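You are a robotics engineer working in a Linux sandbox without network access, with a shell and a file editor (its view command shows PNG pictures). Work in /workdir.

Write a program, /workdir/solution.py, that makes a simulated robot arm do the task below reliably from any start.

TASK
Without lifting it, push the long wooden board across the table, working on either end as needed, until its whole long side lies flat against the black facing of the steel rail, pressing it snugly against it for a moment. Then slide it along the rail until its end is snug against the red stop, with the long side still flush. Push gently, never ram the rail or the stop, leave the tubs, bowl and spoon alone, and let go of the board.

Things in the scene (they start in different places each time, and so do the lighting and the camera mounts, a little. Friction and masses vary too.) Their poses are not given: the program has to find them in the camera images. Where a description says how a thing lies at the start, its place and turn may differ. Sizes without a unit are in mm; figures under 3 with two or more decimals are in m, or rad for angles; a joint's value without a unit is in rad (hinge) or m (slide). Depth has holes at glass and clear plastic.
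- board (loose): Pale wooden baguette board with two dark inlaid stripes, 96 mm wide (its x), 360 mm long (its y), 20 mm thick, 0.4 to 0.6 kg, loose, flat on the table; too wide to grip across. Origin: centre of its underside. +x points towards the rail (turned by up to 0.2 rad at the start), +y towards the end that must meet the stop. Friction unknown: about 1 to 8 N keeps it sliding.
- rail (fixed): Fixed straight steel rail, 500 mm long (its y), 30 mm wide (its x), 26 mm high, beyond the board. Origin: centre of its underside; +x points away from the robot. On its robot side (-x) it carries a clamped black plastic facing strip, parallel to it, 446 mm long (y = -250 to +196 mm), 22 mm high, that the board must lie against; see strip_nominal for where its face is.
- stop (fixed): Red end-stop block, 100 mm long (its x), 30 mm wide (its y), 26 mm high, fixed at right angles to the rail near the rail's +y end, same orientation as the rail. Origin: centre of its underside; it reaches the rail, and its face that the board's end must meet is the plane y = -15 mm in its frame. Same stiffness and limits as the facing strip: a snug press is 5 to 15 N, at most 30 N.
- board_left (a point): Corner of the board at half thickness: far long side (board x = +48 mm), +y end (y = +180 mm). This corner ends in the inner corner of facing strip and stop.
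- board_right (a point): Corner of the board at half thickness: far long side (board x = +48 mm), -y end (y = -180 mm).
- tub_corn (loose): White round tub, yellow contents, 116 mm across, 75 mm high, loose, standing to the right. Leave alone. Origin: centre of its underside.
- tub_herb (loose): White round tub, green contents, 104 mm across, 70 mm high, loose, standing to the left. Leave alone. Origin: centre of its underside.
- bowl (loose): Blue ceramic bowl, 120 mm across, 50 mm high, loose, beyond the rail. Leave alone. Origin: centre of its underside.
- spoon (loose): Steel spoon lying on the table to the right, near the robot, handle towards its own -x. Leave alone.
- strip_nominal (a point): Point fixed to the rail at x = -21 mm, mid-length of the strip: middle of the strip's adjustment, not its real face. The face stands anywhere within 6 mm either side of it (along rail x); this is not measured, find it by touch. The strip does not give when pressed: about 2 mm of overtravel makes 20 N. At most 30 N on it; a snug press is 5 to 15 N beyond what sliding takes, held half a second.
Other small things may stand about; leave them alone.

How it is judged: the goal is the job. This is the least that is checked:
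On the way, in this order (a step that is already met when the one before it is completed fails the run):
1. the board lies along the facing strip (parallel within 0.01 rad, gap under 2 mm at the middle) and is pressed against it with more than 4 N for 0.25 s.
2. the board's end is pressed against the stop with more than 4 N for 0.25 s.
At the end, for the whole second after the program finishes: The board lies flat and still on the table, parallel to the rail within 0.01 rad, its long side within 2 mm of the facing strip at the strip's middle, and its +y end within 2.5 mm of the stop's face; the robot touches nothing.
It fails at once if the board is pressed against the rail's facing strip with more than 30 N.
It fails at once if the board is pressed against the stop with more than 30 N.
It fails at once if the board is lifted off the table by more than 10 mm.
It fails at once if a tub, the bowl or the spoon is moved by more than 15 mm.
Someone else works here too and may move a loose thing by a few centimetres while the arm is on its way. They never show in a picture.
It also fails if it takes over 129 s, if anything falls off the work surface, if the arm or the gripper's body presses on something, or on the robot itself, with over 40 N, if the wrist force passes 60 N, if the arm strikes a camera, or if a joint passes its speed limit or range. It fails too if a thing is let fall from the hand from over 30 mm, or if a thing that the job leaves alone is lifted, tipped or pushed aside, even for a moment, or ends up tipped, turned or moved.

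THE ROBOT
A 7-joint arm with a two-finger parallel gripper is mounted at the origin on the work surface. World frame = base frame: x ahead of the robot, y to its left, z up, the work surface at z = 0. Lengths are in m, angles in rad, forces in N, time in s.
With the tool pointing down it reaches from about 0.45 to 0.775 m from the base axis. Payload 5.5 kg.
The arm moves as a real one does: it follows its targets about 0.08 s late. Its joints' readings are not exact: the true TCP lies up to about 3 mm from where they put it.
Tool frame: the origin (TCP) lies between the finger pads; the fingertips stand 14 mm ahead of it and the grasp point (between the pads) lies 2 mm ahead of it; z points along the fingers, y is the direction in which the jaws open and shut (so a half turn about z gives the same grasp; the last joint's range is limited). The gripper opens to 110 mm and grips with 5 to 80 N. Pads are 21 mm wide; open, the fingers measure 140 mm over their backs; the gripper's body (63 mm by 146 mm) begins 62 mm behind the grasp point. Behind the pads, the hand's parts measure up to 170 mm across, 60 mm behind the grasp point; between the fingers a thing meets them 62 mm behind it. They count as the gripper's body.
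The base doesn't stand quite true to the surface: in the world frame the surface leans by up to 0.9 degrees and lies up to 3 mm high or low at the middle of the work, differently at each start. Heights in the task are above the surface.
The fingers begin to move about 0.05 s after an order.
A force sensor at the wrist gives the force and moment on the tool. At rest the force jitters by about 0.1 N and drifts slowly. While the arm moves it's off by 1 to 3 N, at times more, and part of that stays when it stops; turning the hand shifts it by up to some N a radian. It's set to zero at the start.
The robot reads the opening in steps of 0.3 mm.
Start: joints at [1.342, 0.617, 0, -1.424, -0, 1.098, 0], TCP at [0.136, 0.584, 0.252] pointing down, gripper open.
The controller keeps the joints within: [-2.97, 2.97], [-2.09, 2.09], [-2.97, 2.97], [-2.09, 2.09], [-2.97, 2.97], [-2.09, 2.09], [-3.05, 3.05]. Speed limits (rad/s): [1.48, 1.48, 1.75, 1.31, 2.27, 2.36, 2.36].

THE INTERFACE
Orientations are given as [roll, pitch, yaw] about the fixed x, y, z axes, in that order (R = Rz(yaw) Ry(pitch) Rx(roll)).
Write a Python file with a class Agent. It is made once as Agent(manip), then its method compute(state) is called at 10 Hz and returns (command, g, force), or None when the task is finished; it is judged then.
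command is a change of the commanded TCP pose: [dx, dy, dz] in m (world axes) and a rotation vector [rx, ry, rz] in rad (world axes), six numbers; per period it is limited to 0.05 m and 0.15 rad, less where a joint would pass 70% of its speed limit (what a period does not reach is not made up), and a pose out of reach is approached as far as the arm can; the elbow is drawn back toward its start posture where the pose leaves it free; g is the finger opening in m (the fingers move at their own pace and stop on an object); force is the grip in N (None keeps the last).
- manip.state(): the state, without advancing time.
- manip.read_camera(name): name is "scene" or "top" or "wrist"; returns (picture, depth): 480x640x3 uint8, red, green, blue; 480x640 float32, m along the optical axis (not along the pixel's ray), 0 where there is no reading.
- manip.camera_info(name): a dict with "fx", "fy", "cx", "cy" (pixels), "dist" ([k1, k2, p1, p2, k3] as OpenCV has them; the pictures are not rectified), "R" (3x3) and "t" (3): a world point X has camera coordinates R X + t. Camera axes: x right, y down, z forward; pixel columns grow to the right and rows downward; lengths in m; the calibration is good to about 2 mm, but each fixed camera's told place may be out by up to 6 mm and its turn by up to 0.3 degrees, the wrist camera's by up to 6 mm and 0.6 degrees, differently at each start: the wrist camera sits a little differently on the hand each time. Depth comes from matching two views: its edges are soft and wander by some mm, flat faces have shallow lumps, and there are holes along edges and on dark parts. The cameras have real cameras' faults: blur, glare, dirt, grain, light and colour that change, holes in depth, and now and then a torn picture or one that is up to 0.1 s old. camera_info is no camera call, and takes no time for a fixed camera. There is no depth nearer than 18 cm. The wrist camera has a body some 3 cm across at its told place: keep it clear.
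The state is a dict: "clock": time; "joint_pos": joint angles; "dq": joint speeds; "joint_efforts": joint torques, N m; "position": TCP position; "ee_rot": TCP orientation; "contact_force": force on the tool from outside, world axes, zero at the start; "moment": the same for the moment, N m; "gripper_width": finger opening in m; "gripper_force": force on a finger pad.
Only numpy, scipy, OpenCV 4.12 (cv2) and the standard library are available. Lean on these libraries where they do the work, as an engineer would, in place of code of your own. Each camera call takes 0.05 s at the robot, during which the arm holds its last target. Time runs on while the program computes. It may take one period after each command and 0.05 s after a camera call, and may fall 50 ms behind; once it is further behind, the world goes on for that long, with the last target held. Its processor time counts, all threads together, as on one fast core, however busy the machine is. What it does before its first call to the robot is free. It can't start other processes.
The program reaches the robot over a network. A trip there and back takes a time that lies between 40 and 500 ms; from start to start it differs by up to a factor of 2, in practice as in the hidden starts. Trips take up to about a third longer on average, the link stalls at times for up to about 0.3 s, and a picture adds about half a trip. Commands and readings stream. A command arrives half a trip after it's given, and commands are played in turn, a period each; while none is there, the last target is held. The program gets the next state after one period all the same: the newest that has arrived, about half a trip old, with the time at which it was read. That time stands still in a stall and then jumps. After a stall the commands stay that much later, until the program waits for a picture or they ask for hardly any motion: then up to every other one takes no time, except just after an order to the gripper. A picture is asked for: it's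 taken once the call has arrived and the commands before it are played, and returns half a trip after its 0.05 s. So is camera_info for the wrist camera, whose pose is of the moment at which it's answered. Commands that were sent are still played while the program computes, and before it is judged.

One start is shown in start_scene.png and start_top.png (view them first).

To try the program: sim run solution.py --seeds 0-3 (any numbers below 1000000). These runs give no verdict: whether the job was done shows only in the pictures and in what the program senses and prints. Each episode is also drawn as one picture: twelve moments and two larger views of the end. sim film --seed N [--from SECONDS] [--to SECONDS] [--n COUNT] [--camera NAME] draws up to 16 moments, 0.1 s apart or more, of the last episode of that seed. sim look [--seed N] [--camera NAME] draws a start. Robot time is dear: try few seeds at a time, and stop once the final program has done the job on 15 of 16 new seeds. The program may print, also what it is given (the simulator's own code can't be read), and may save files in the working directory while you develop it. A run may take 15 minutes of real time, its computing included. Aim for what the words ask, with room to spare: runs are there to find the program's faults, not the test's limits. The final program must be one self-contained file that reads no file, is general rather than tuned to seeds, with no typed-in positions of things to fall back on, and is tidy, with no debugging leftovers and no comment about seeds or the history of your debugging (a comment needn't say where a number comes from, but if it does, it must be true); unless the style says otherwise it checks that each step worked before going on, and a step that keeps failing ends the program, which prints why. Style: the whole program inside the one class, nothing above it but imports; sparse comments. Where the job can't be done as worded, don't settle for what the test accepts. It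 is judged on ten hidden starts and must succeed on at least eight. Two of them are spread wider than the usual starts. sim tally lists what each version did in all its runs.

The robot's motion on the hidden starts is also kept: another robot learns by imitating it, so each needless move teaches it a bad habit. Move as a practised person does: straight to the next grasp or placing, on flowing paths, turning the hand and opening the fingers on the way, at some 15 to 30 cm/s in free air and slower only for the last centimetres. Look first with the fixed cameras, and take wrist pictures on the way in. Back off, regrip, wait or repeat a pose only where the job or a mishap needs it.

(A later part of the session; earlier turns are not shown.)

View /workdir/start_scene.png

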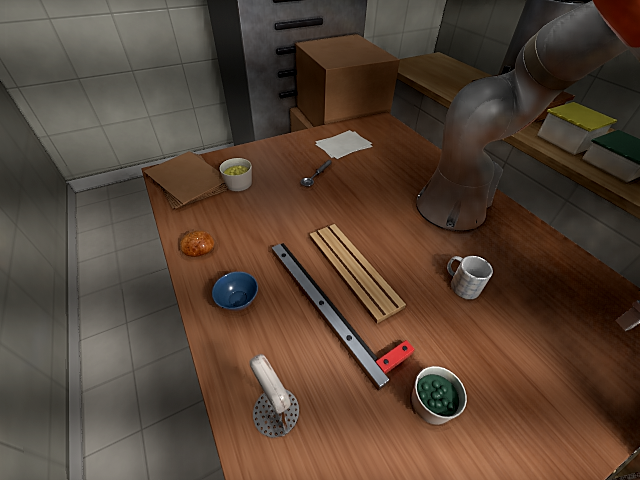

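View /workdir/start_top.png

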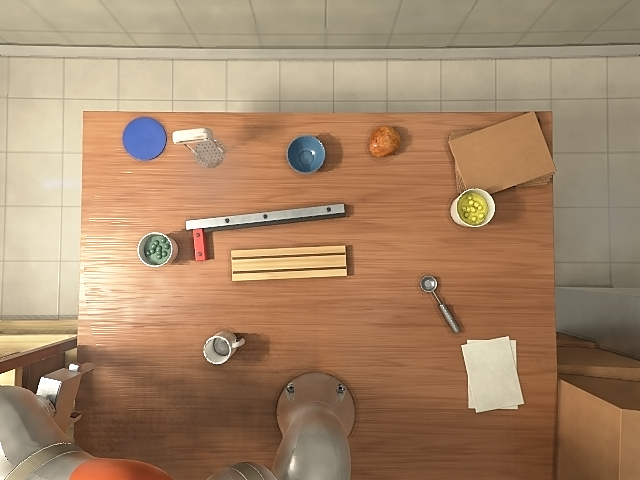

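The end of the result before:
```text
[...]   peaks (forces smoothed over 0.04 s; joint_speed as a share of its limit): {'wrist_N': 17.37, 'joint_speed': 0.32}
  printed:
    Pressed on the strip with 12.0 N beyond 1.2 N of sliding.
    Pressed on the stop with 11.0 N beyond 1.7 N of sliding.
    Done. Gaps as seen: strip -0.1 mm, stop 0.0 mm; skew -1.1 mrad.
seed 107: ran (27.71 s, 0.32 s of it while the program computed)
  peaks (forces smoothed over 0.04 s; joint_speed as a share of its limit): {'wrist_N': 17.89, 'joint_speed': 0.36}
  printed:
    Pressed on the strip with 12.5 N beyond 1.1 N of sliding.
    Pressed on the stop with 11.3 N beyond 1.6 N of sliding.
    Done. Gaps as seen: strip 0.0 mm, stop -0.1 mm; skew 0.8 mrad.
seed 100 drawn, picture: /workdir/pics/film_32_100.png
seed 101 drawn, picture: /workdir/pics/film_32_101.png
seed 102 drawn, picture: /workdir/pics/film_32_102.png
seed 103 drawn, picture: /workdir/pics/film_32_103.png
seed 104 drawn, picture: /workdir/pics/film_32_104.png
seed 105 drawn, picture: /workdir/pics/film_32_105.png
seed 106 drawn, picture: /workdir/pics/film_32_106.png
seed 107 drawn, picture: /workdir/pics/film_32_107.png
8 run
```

```bash
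cd /workdir; cat > ends.py <<'E'
import cv2,sys,numpy as np
ims=[cv2.resize(cv2.imread(f)[675:],None,fx=.8,fy=.8,interpolation=cv2.INTER_AREA) for f in sys.argv[1:]]
cv2.imwrite('m.png',np.vstack([np.hstack(ims[i:i+2]) for i in range(0,len(ims),2)]))
E
python3 ends.py pics/film_32_10?.png
```

View /workdir/m.png

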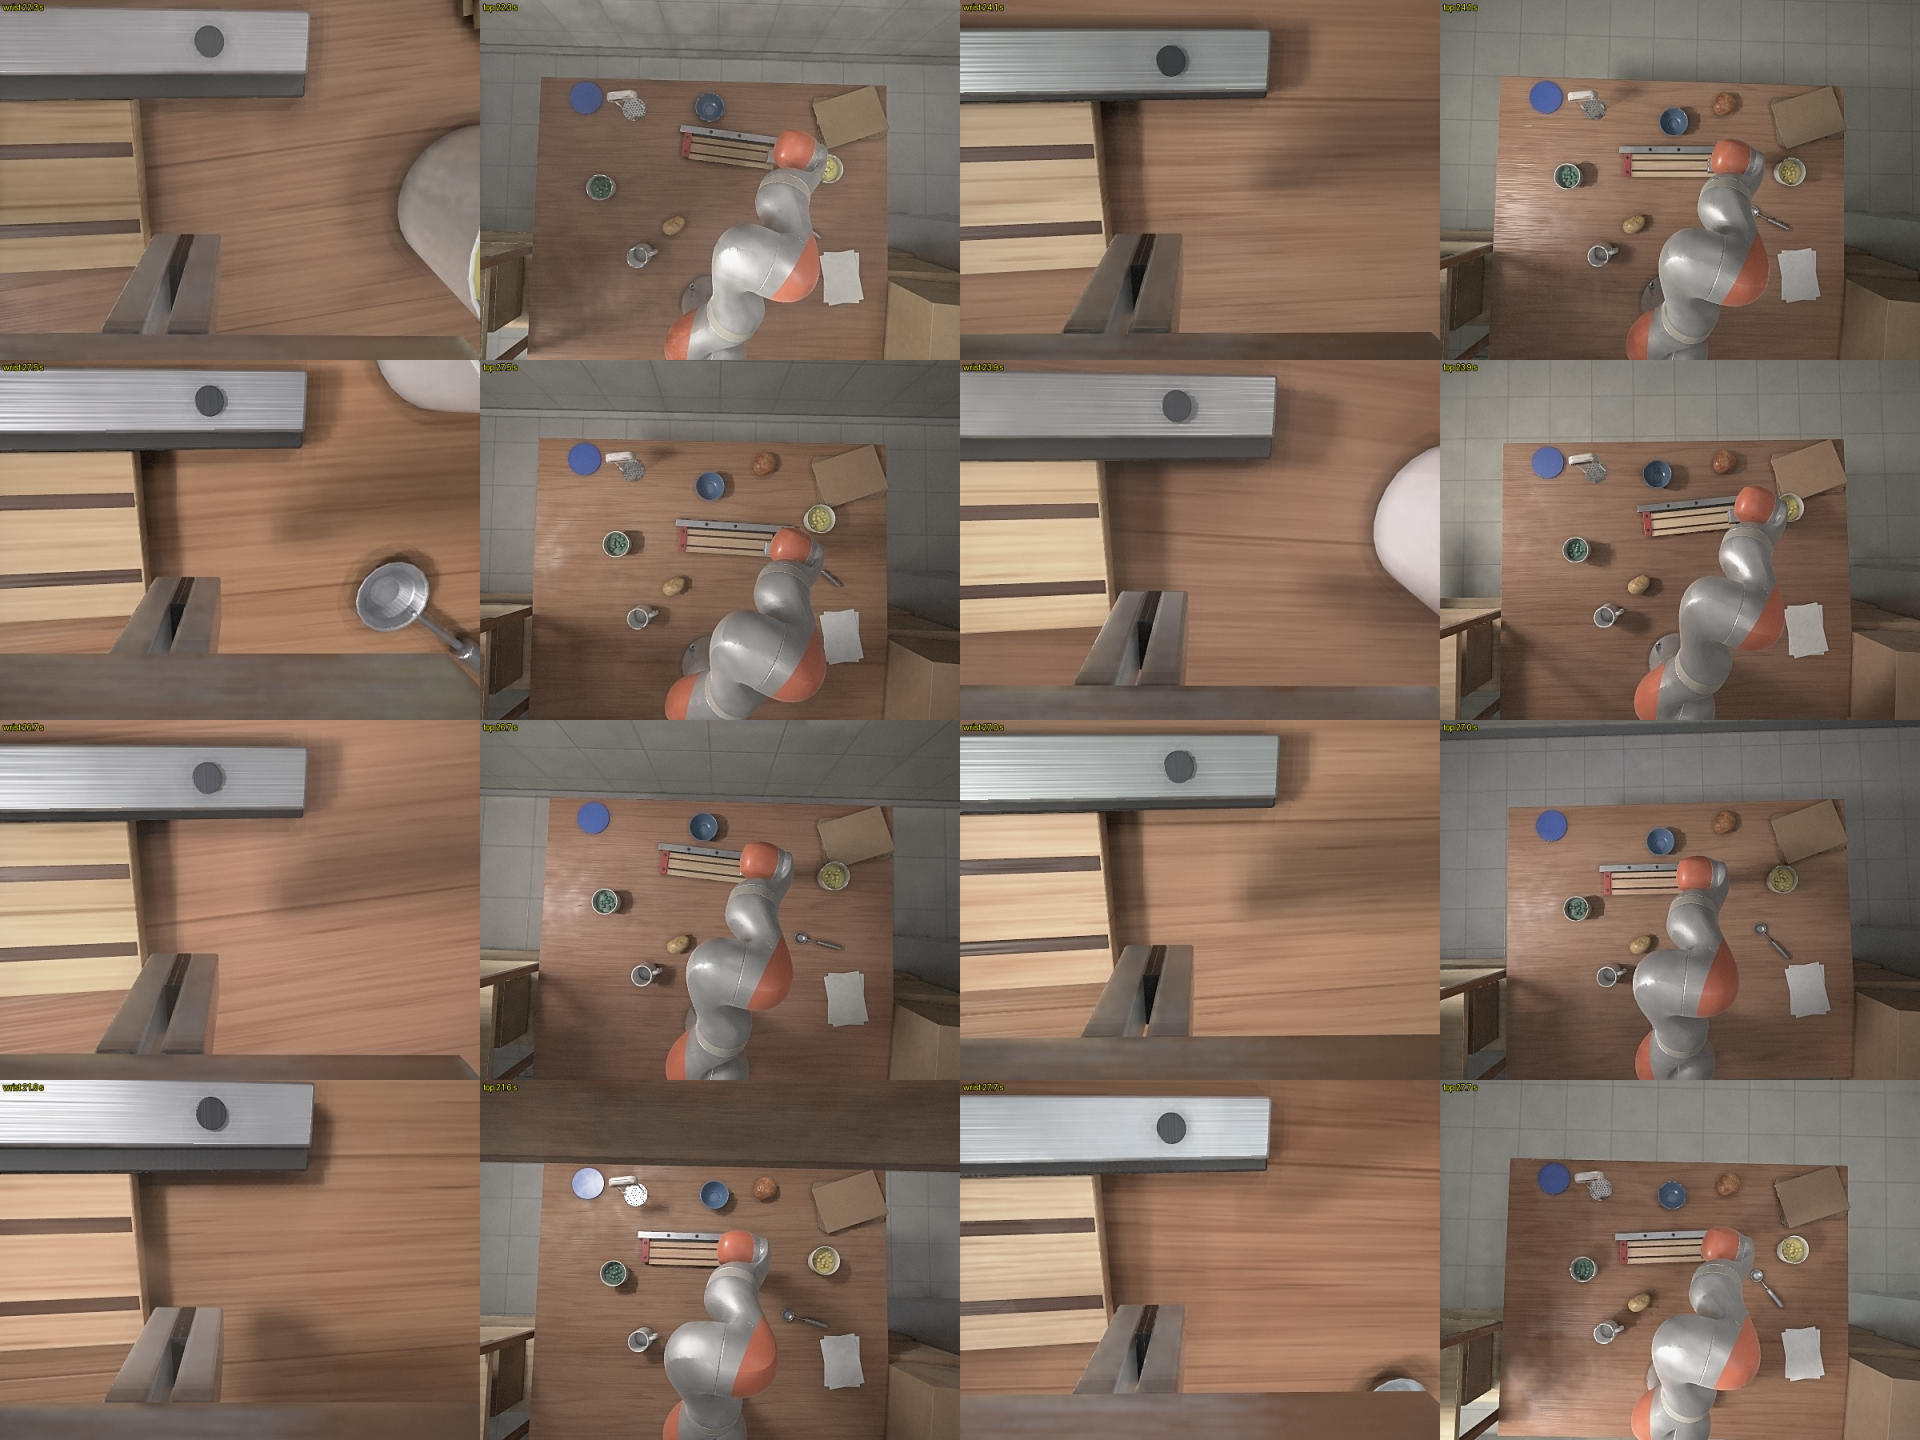

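```bash
cd /workdir; sim run solution.py --seeds 108-115 | grep -v "printed:"; python3 ends.py $(ls -t pics/film_*_1{08,09,10,11,12,13,14,15}.png | sort -t_ -k3)
```

View /workdir/m.png

```text
seed 108: ran (30.05 s, 0.33 s of it while the program computed)
  peaks (forces smoothed over 0.04 s; joint_speed as a share of its limit): {'wrist_N': 18.69, 'joint_speed': 0.37}
    Pressed on the strip with 12.3 N beyond 1.7 N of sliding.
    Pressed on the stop with 10.9 N beyond 3.3 N of sliding.
    Done. Gaps as seen: strip -0.0 mm, stop -0.7 mm; skew -0.8 mrad.
seed 109: ran (24.51 s, 0.27 s of it while the program computed)
  peaks (forces smoothed over 0.04 s; joint_speed as a share of its limit): {'wrist_N': 18.43, 'joint_speed': 0.38}
    Pressed on the strip with 12.5 N beyond 1.5 N of sliding.
    Pressed on the stop with 11.0 N beyond 2.2 N of sliding.
    Done. Gaps as seen: strip -0.0 mm, stop -0.1 mm; skew -0.5 mrad.
seed 110: ran (25.56 s, 0.42 s of it while the program computed)
  peaks (forces smoothed over 0.04 s; joint_speed as a share of its limit): {'wrist_N': 16.28, 'joint_speed': 0.36}
    Pressed on the strip with 11.7 N beyond 1.9 N of sliding.
    Pressed on the stop with 11.1 N beyond 2.2 N of sliding.
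    Done. Gaps as seen: strip -0.0 mm, stop -0.6 mm; skew -0.1 mrad.
seed 111: ran (23.6 s, 0.33 s of it while the program computed)
  peaks (forces smoothed over 0.04 s; joint_speed as a share of its limit): {'wrist_N': 16.29, 'joint_speed': 0.45}
    Pressed on the strip with 12.9 N beyond 1.5 N of sliding.
    Pressed on the stop with 11.0 N beyond 2.9 N of sliding.
    Done. Gaps as seen: strip -0.0 mm, stop -0.0 mm; skew -0.1 mrad.
seed 112: ran (25.33 s, 0.28 s of it while the program computed)
  peaks (forces smoothed over 0.04 s; joint_speed as a share of its limit): {'wrist_N': 17.92, 'joint_speed': 0.34}
    Pressed on the strip with 13.4 N beyond 1.2 N of sliding.
    Pressed on the stop with 10.0 N beyond 2.3 N of sliding.
    Done. Gaps as seen: strip -0.0 mm, stop 0.3 mm; skew -0.2 mrad.
seed 113: ran (23.72 s, 0.31 s of it while the program computed)
  peaks (forces smoothed over 0.04 s; joint_speed as a share of its limit): {'wrist_N': 15.66, 'joint_speed': 0.42}
    Pressed on the strip with 12.6 N beyond 1.5 N of sliding.
    Pressed on the stop with 11.0 N beyond 2.7 N of sliding.
    Done. Gaps as seen: strip -0.0 mm, stop 0.4 mm; skew 0.2 mrad.
seed 114: ran (26.28 s, 0.37 s of it while the program computed)
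  peaks (forces smoothed over 0.04 s; joint_speed as a share of its limit): {'wrist_N': 19.6, 'joint_speed': 0.49}
    Pressed on the strip with 12.5 N beyond 3.0 N of sliding.
    Pressed on the stop with 10.8 N beyond 3.6 N of sliding.
    Done. Gaps as seen: strip -0.0 mm, stop 0.2 mm; skew -0.6 mrad.
seed 115: ran (25.75 s, 0.28 s of it while the program computed)
  peaks (forces smoothed over 0.04 s; joint_speed as a share of its limit): {'wrist_N': 15.67, 'joint_speed': 0.39}
    Pressed on the strip with 12.3 N beyond 1.1 N of sliding.
    Pressed on the stop with 12.3 N beyond 1.9 N of sliding.
    Done. Gaps as seen: strip -0.1 mm, stop -0.1 mm; skew -1.5 mrad.
seed 108 drawn, picture: /workdir/pics/film_40_108.png
seed 109 drawn, picture: /workdir/pics/film_40_109.png
seed 110 drawn, picture: /workdir/pics/film_40_110.png
seed 111 drawn, picture: /workdir/pics/film_40_111.png
seed 112 drawn, picture: /workdir/pics/film_40_112.png
seed 113 drawn, picture: /workdir/pics/film_40_113.png
seed 114 drawn, picture: /workdir/pics/film_40_114.png
seed 115 drawn, picture: /workdir/pics/film_40_115.png
8 run
```

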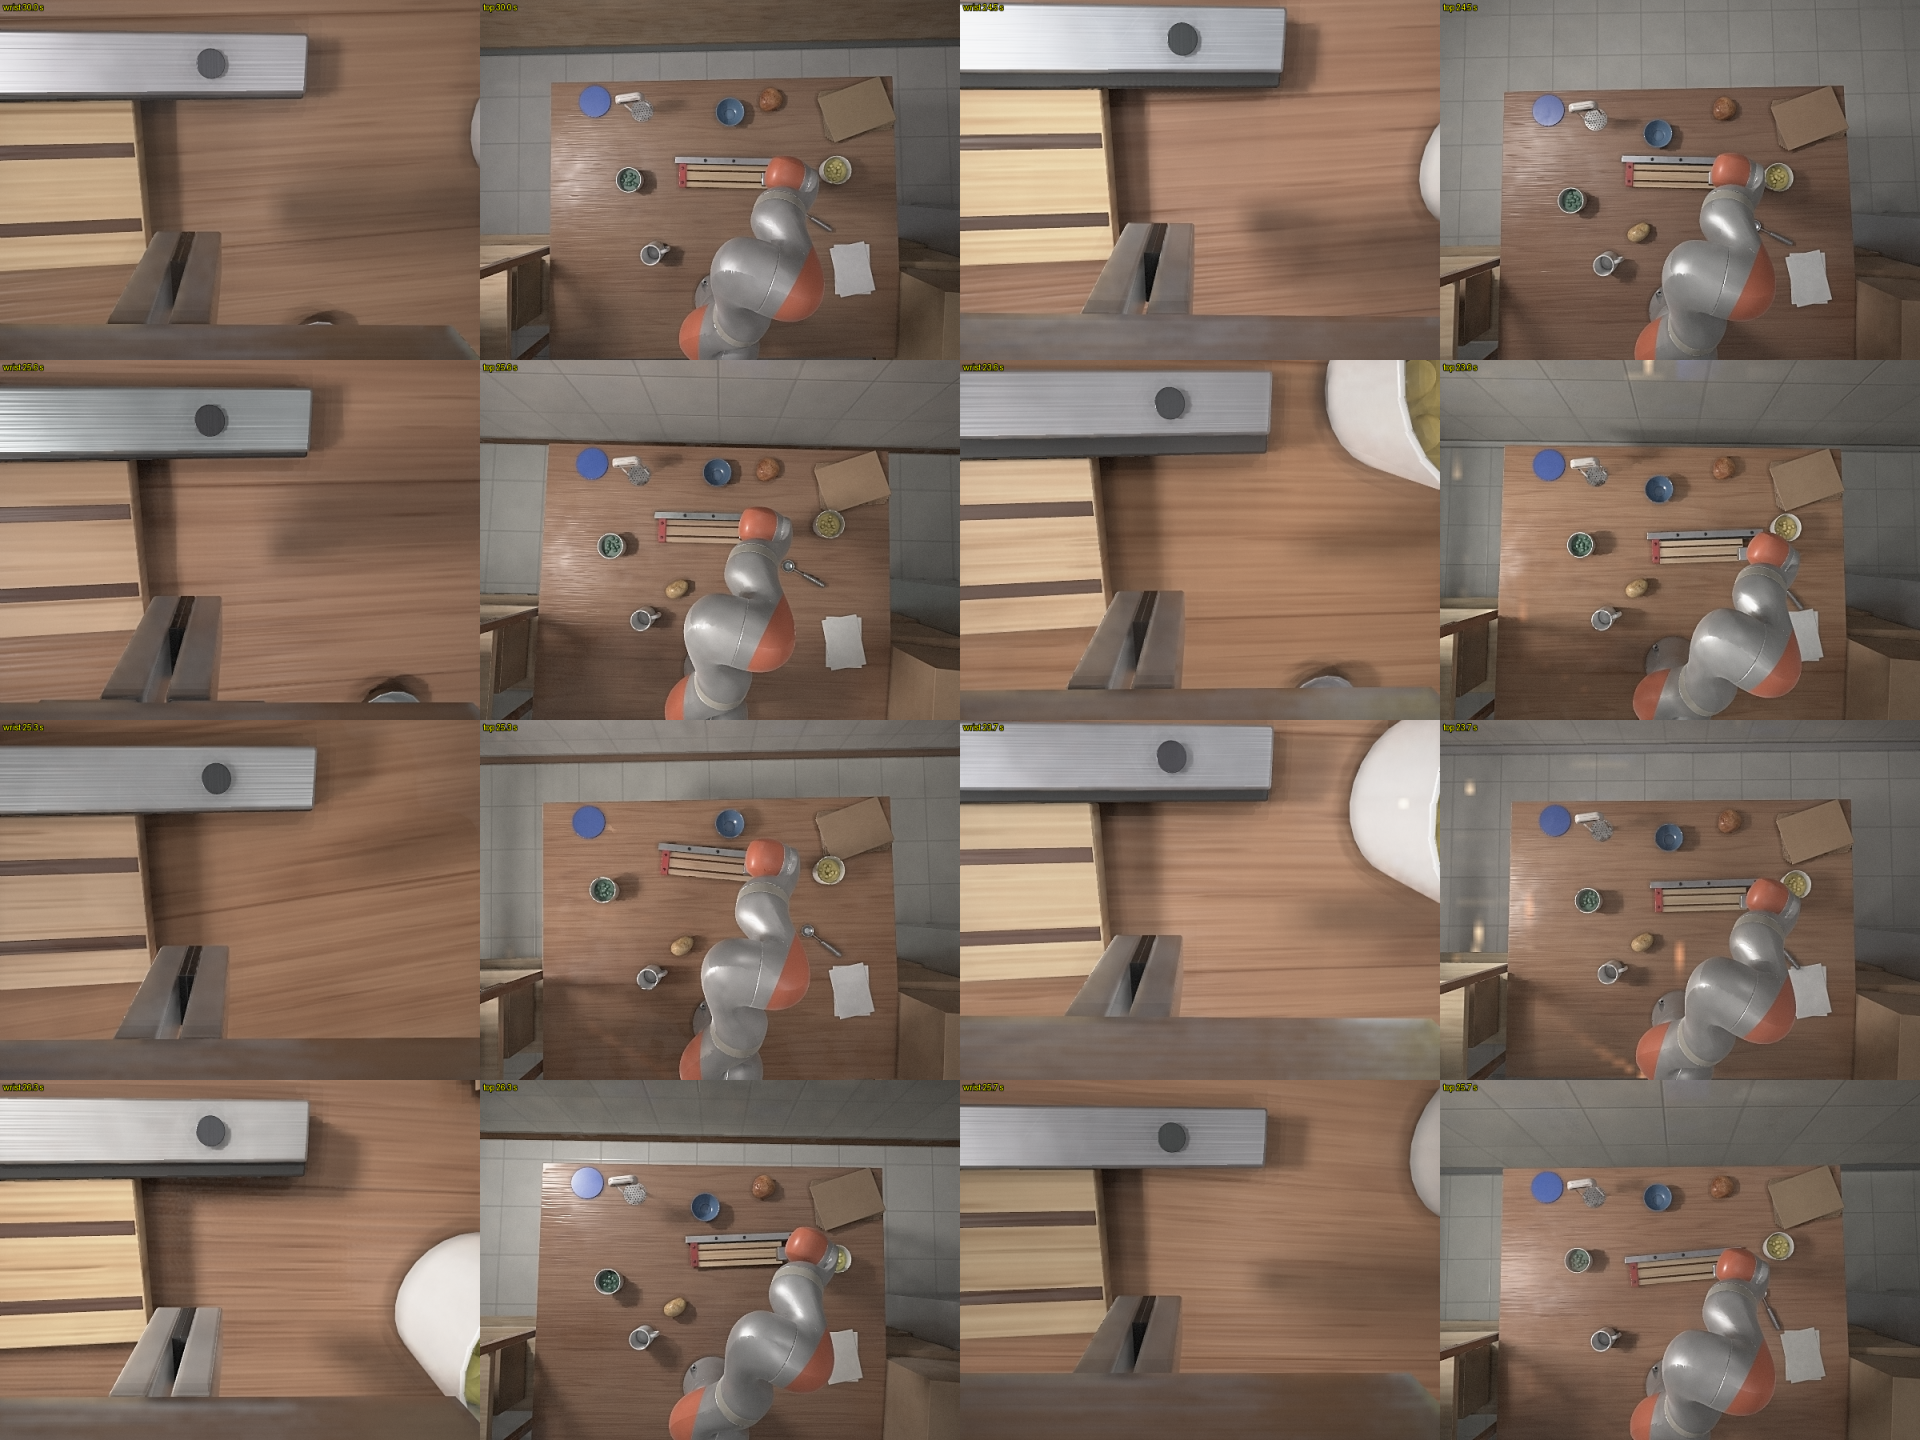

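```bash
cd /workdir; python3 - <<'E'
import cv2,glob,numpy as np
ims=[]
for s in range(100,116):
    f=cv2.imread(glob.glob(f'pics/film_*_{s}.png')[0],0).astype(float)
    a,b=f[:225,:300],f[450:675,900:1200]
    ims.append(cv2.resize(np.clip(np.dstack([b,b,a])*1.4,0,255).astype(np.uint8)[45:190,60:250],None,fx=2.5,fy=2.5,interpolation=cv2.INTER_CUBIC))
cv2.imwrite('m.png',np.vstack([np.hstack(ims[i:i+4]) for i in range(0,16,4)]))
E
sim tally | tail -15; grep -n "seed\|dbg\|pickle\|open(" solution.py
```

View /workdir/m.png

```text
version 1, probe.py: 2 runs, on seeds 1-2; peak wrist force 2 N, highest fall 0 mm, largest shift of a thing to be left alone 0 mm
version 2, probe2.py: 10 runs, on seeds 3-12; peak wrist force 0 N, highest fall 0 mm, largest shift of a thing to be left alone 0 mm
version 3, dbg.py: 1 runs, on seeds 1; peak wrist force 10 N, highest fall 0 mm, largest shift of a thing to be left alone 0 mm
version 4, dbg.py: 1 runs, on seeds 1; peak wrist force 21 N, highest fall 0 mm, largest shift of a thing to be left alone 0 mm
version 5, dbg.py: 4 runs, on seeds 9-12; peak wrist force 20 N, highest fall 0 mm, largest shift of a thing to be left alone 0 mm
version 6, dbg.py: 5 runs, on seeds 20-24; peak wrist force 19 N, highest fall 0 mm, largest shift of a thing to be left alone 0 mm
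version 7, dbg2.py: 1 runs, on seeds 1; peak wrist force 20 N, highest fall 0 mm, largest shift of a thing to be left alone 0 mm
version 8, solution.py as it stands: 16 runs, on seeds 100-115; peak wrist force 24 N, highest fall 0 mm, largest shift of a thing to be left alone 0 mm
```

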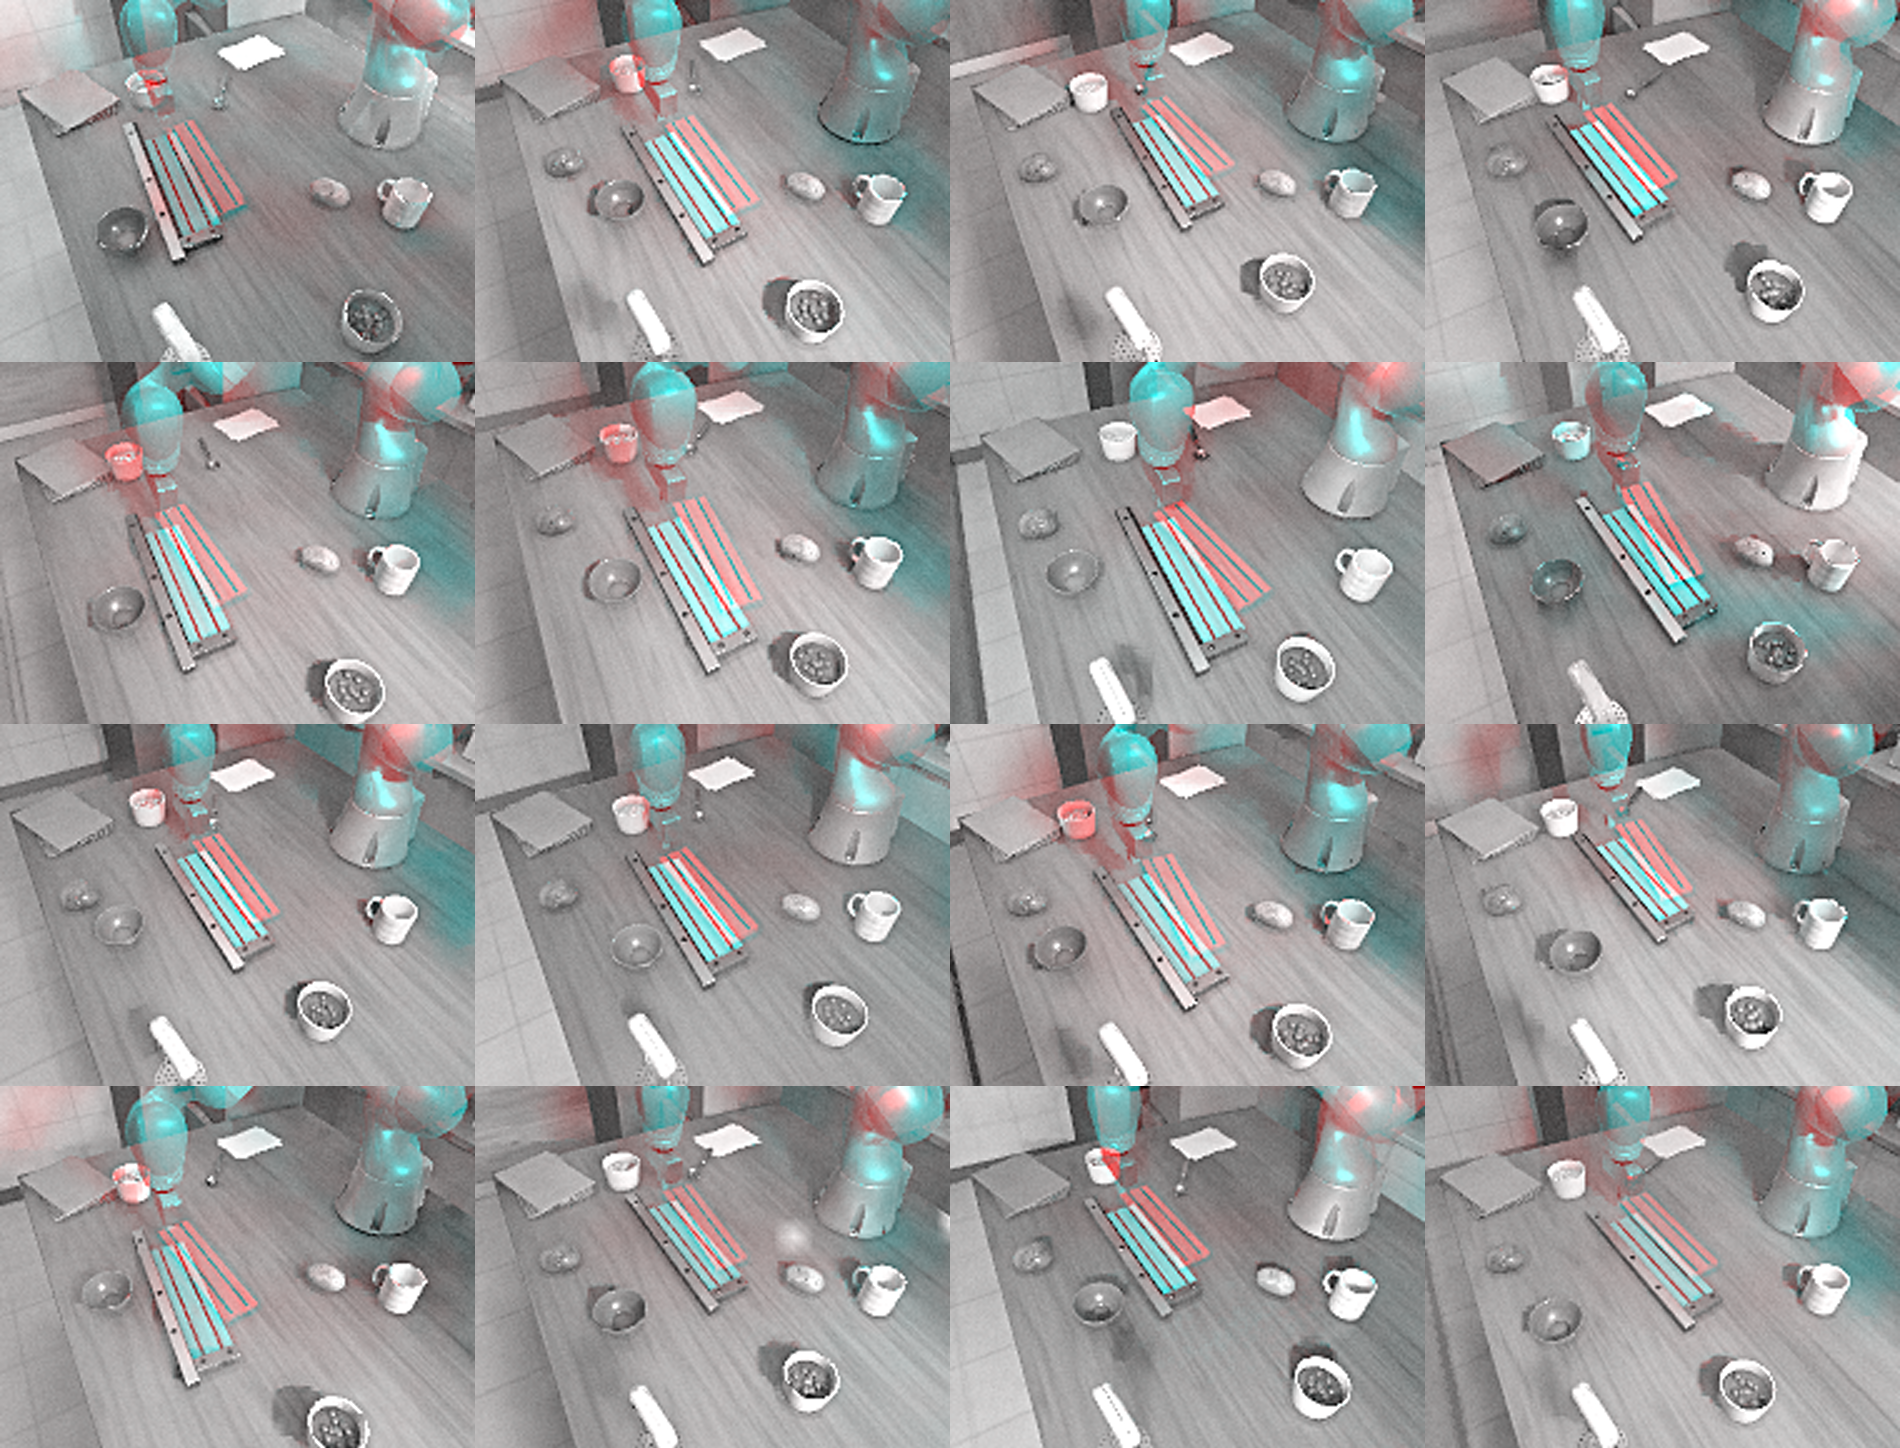

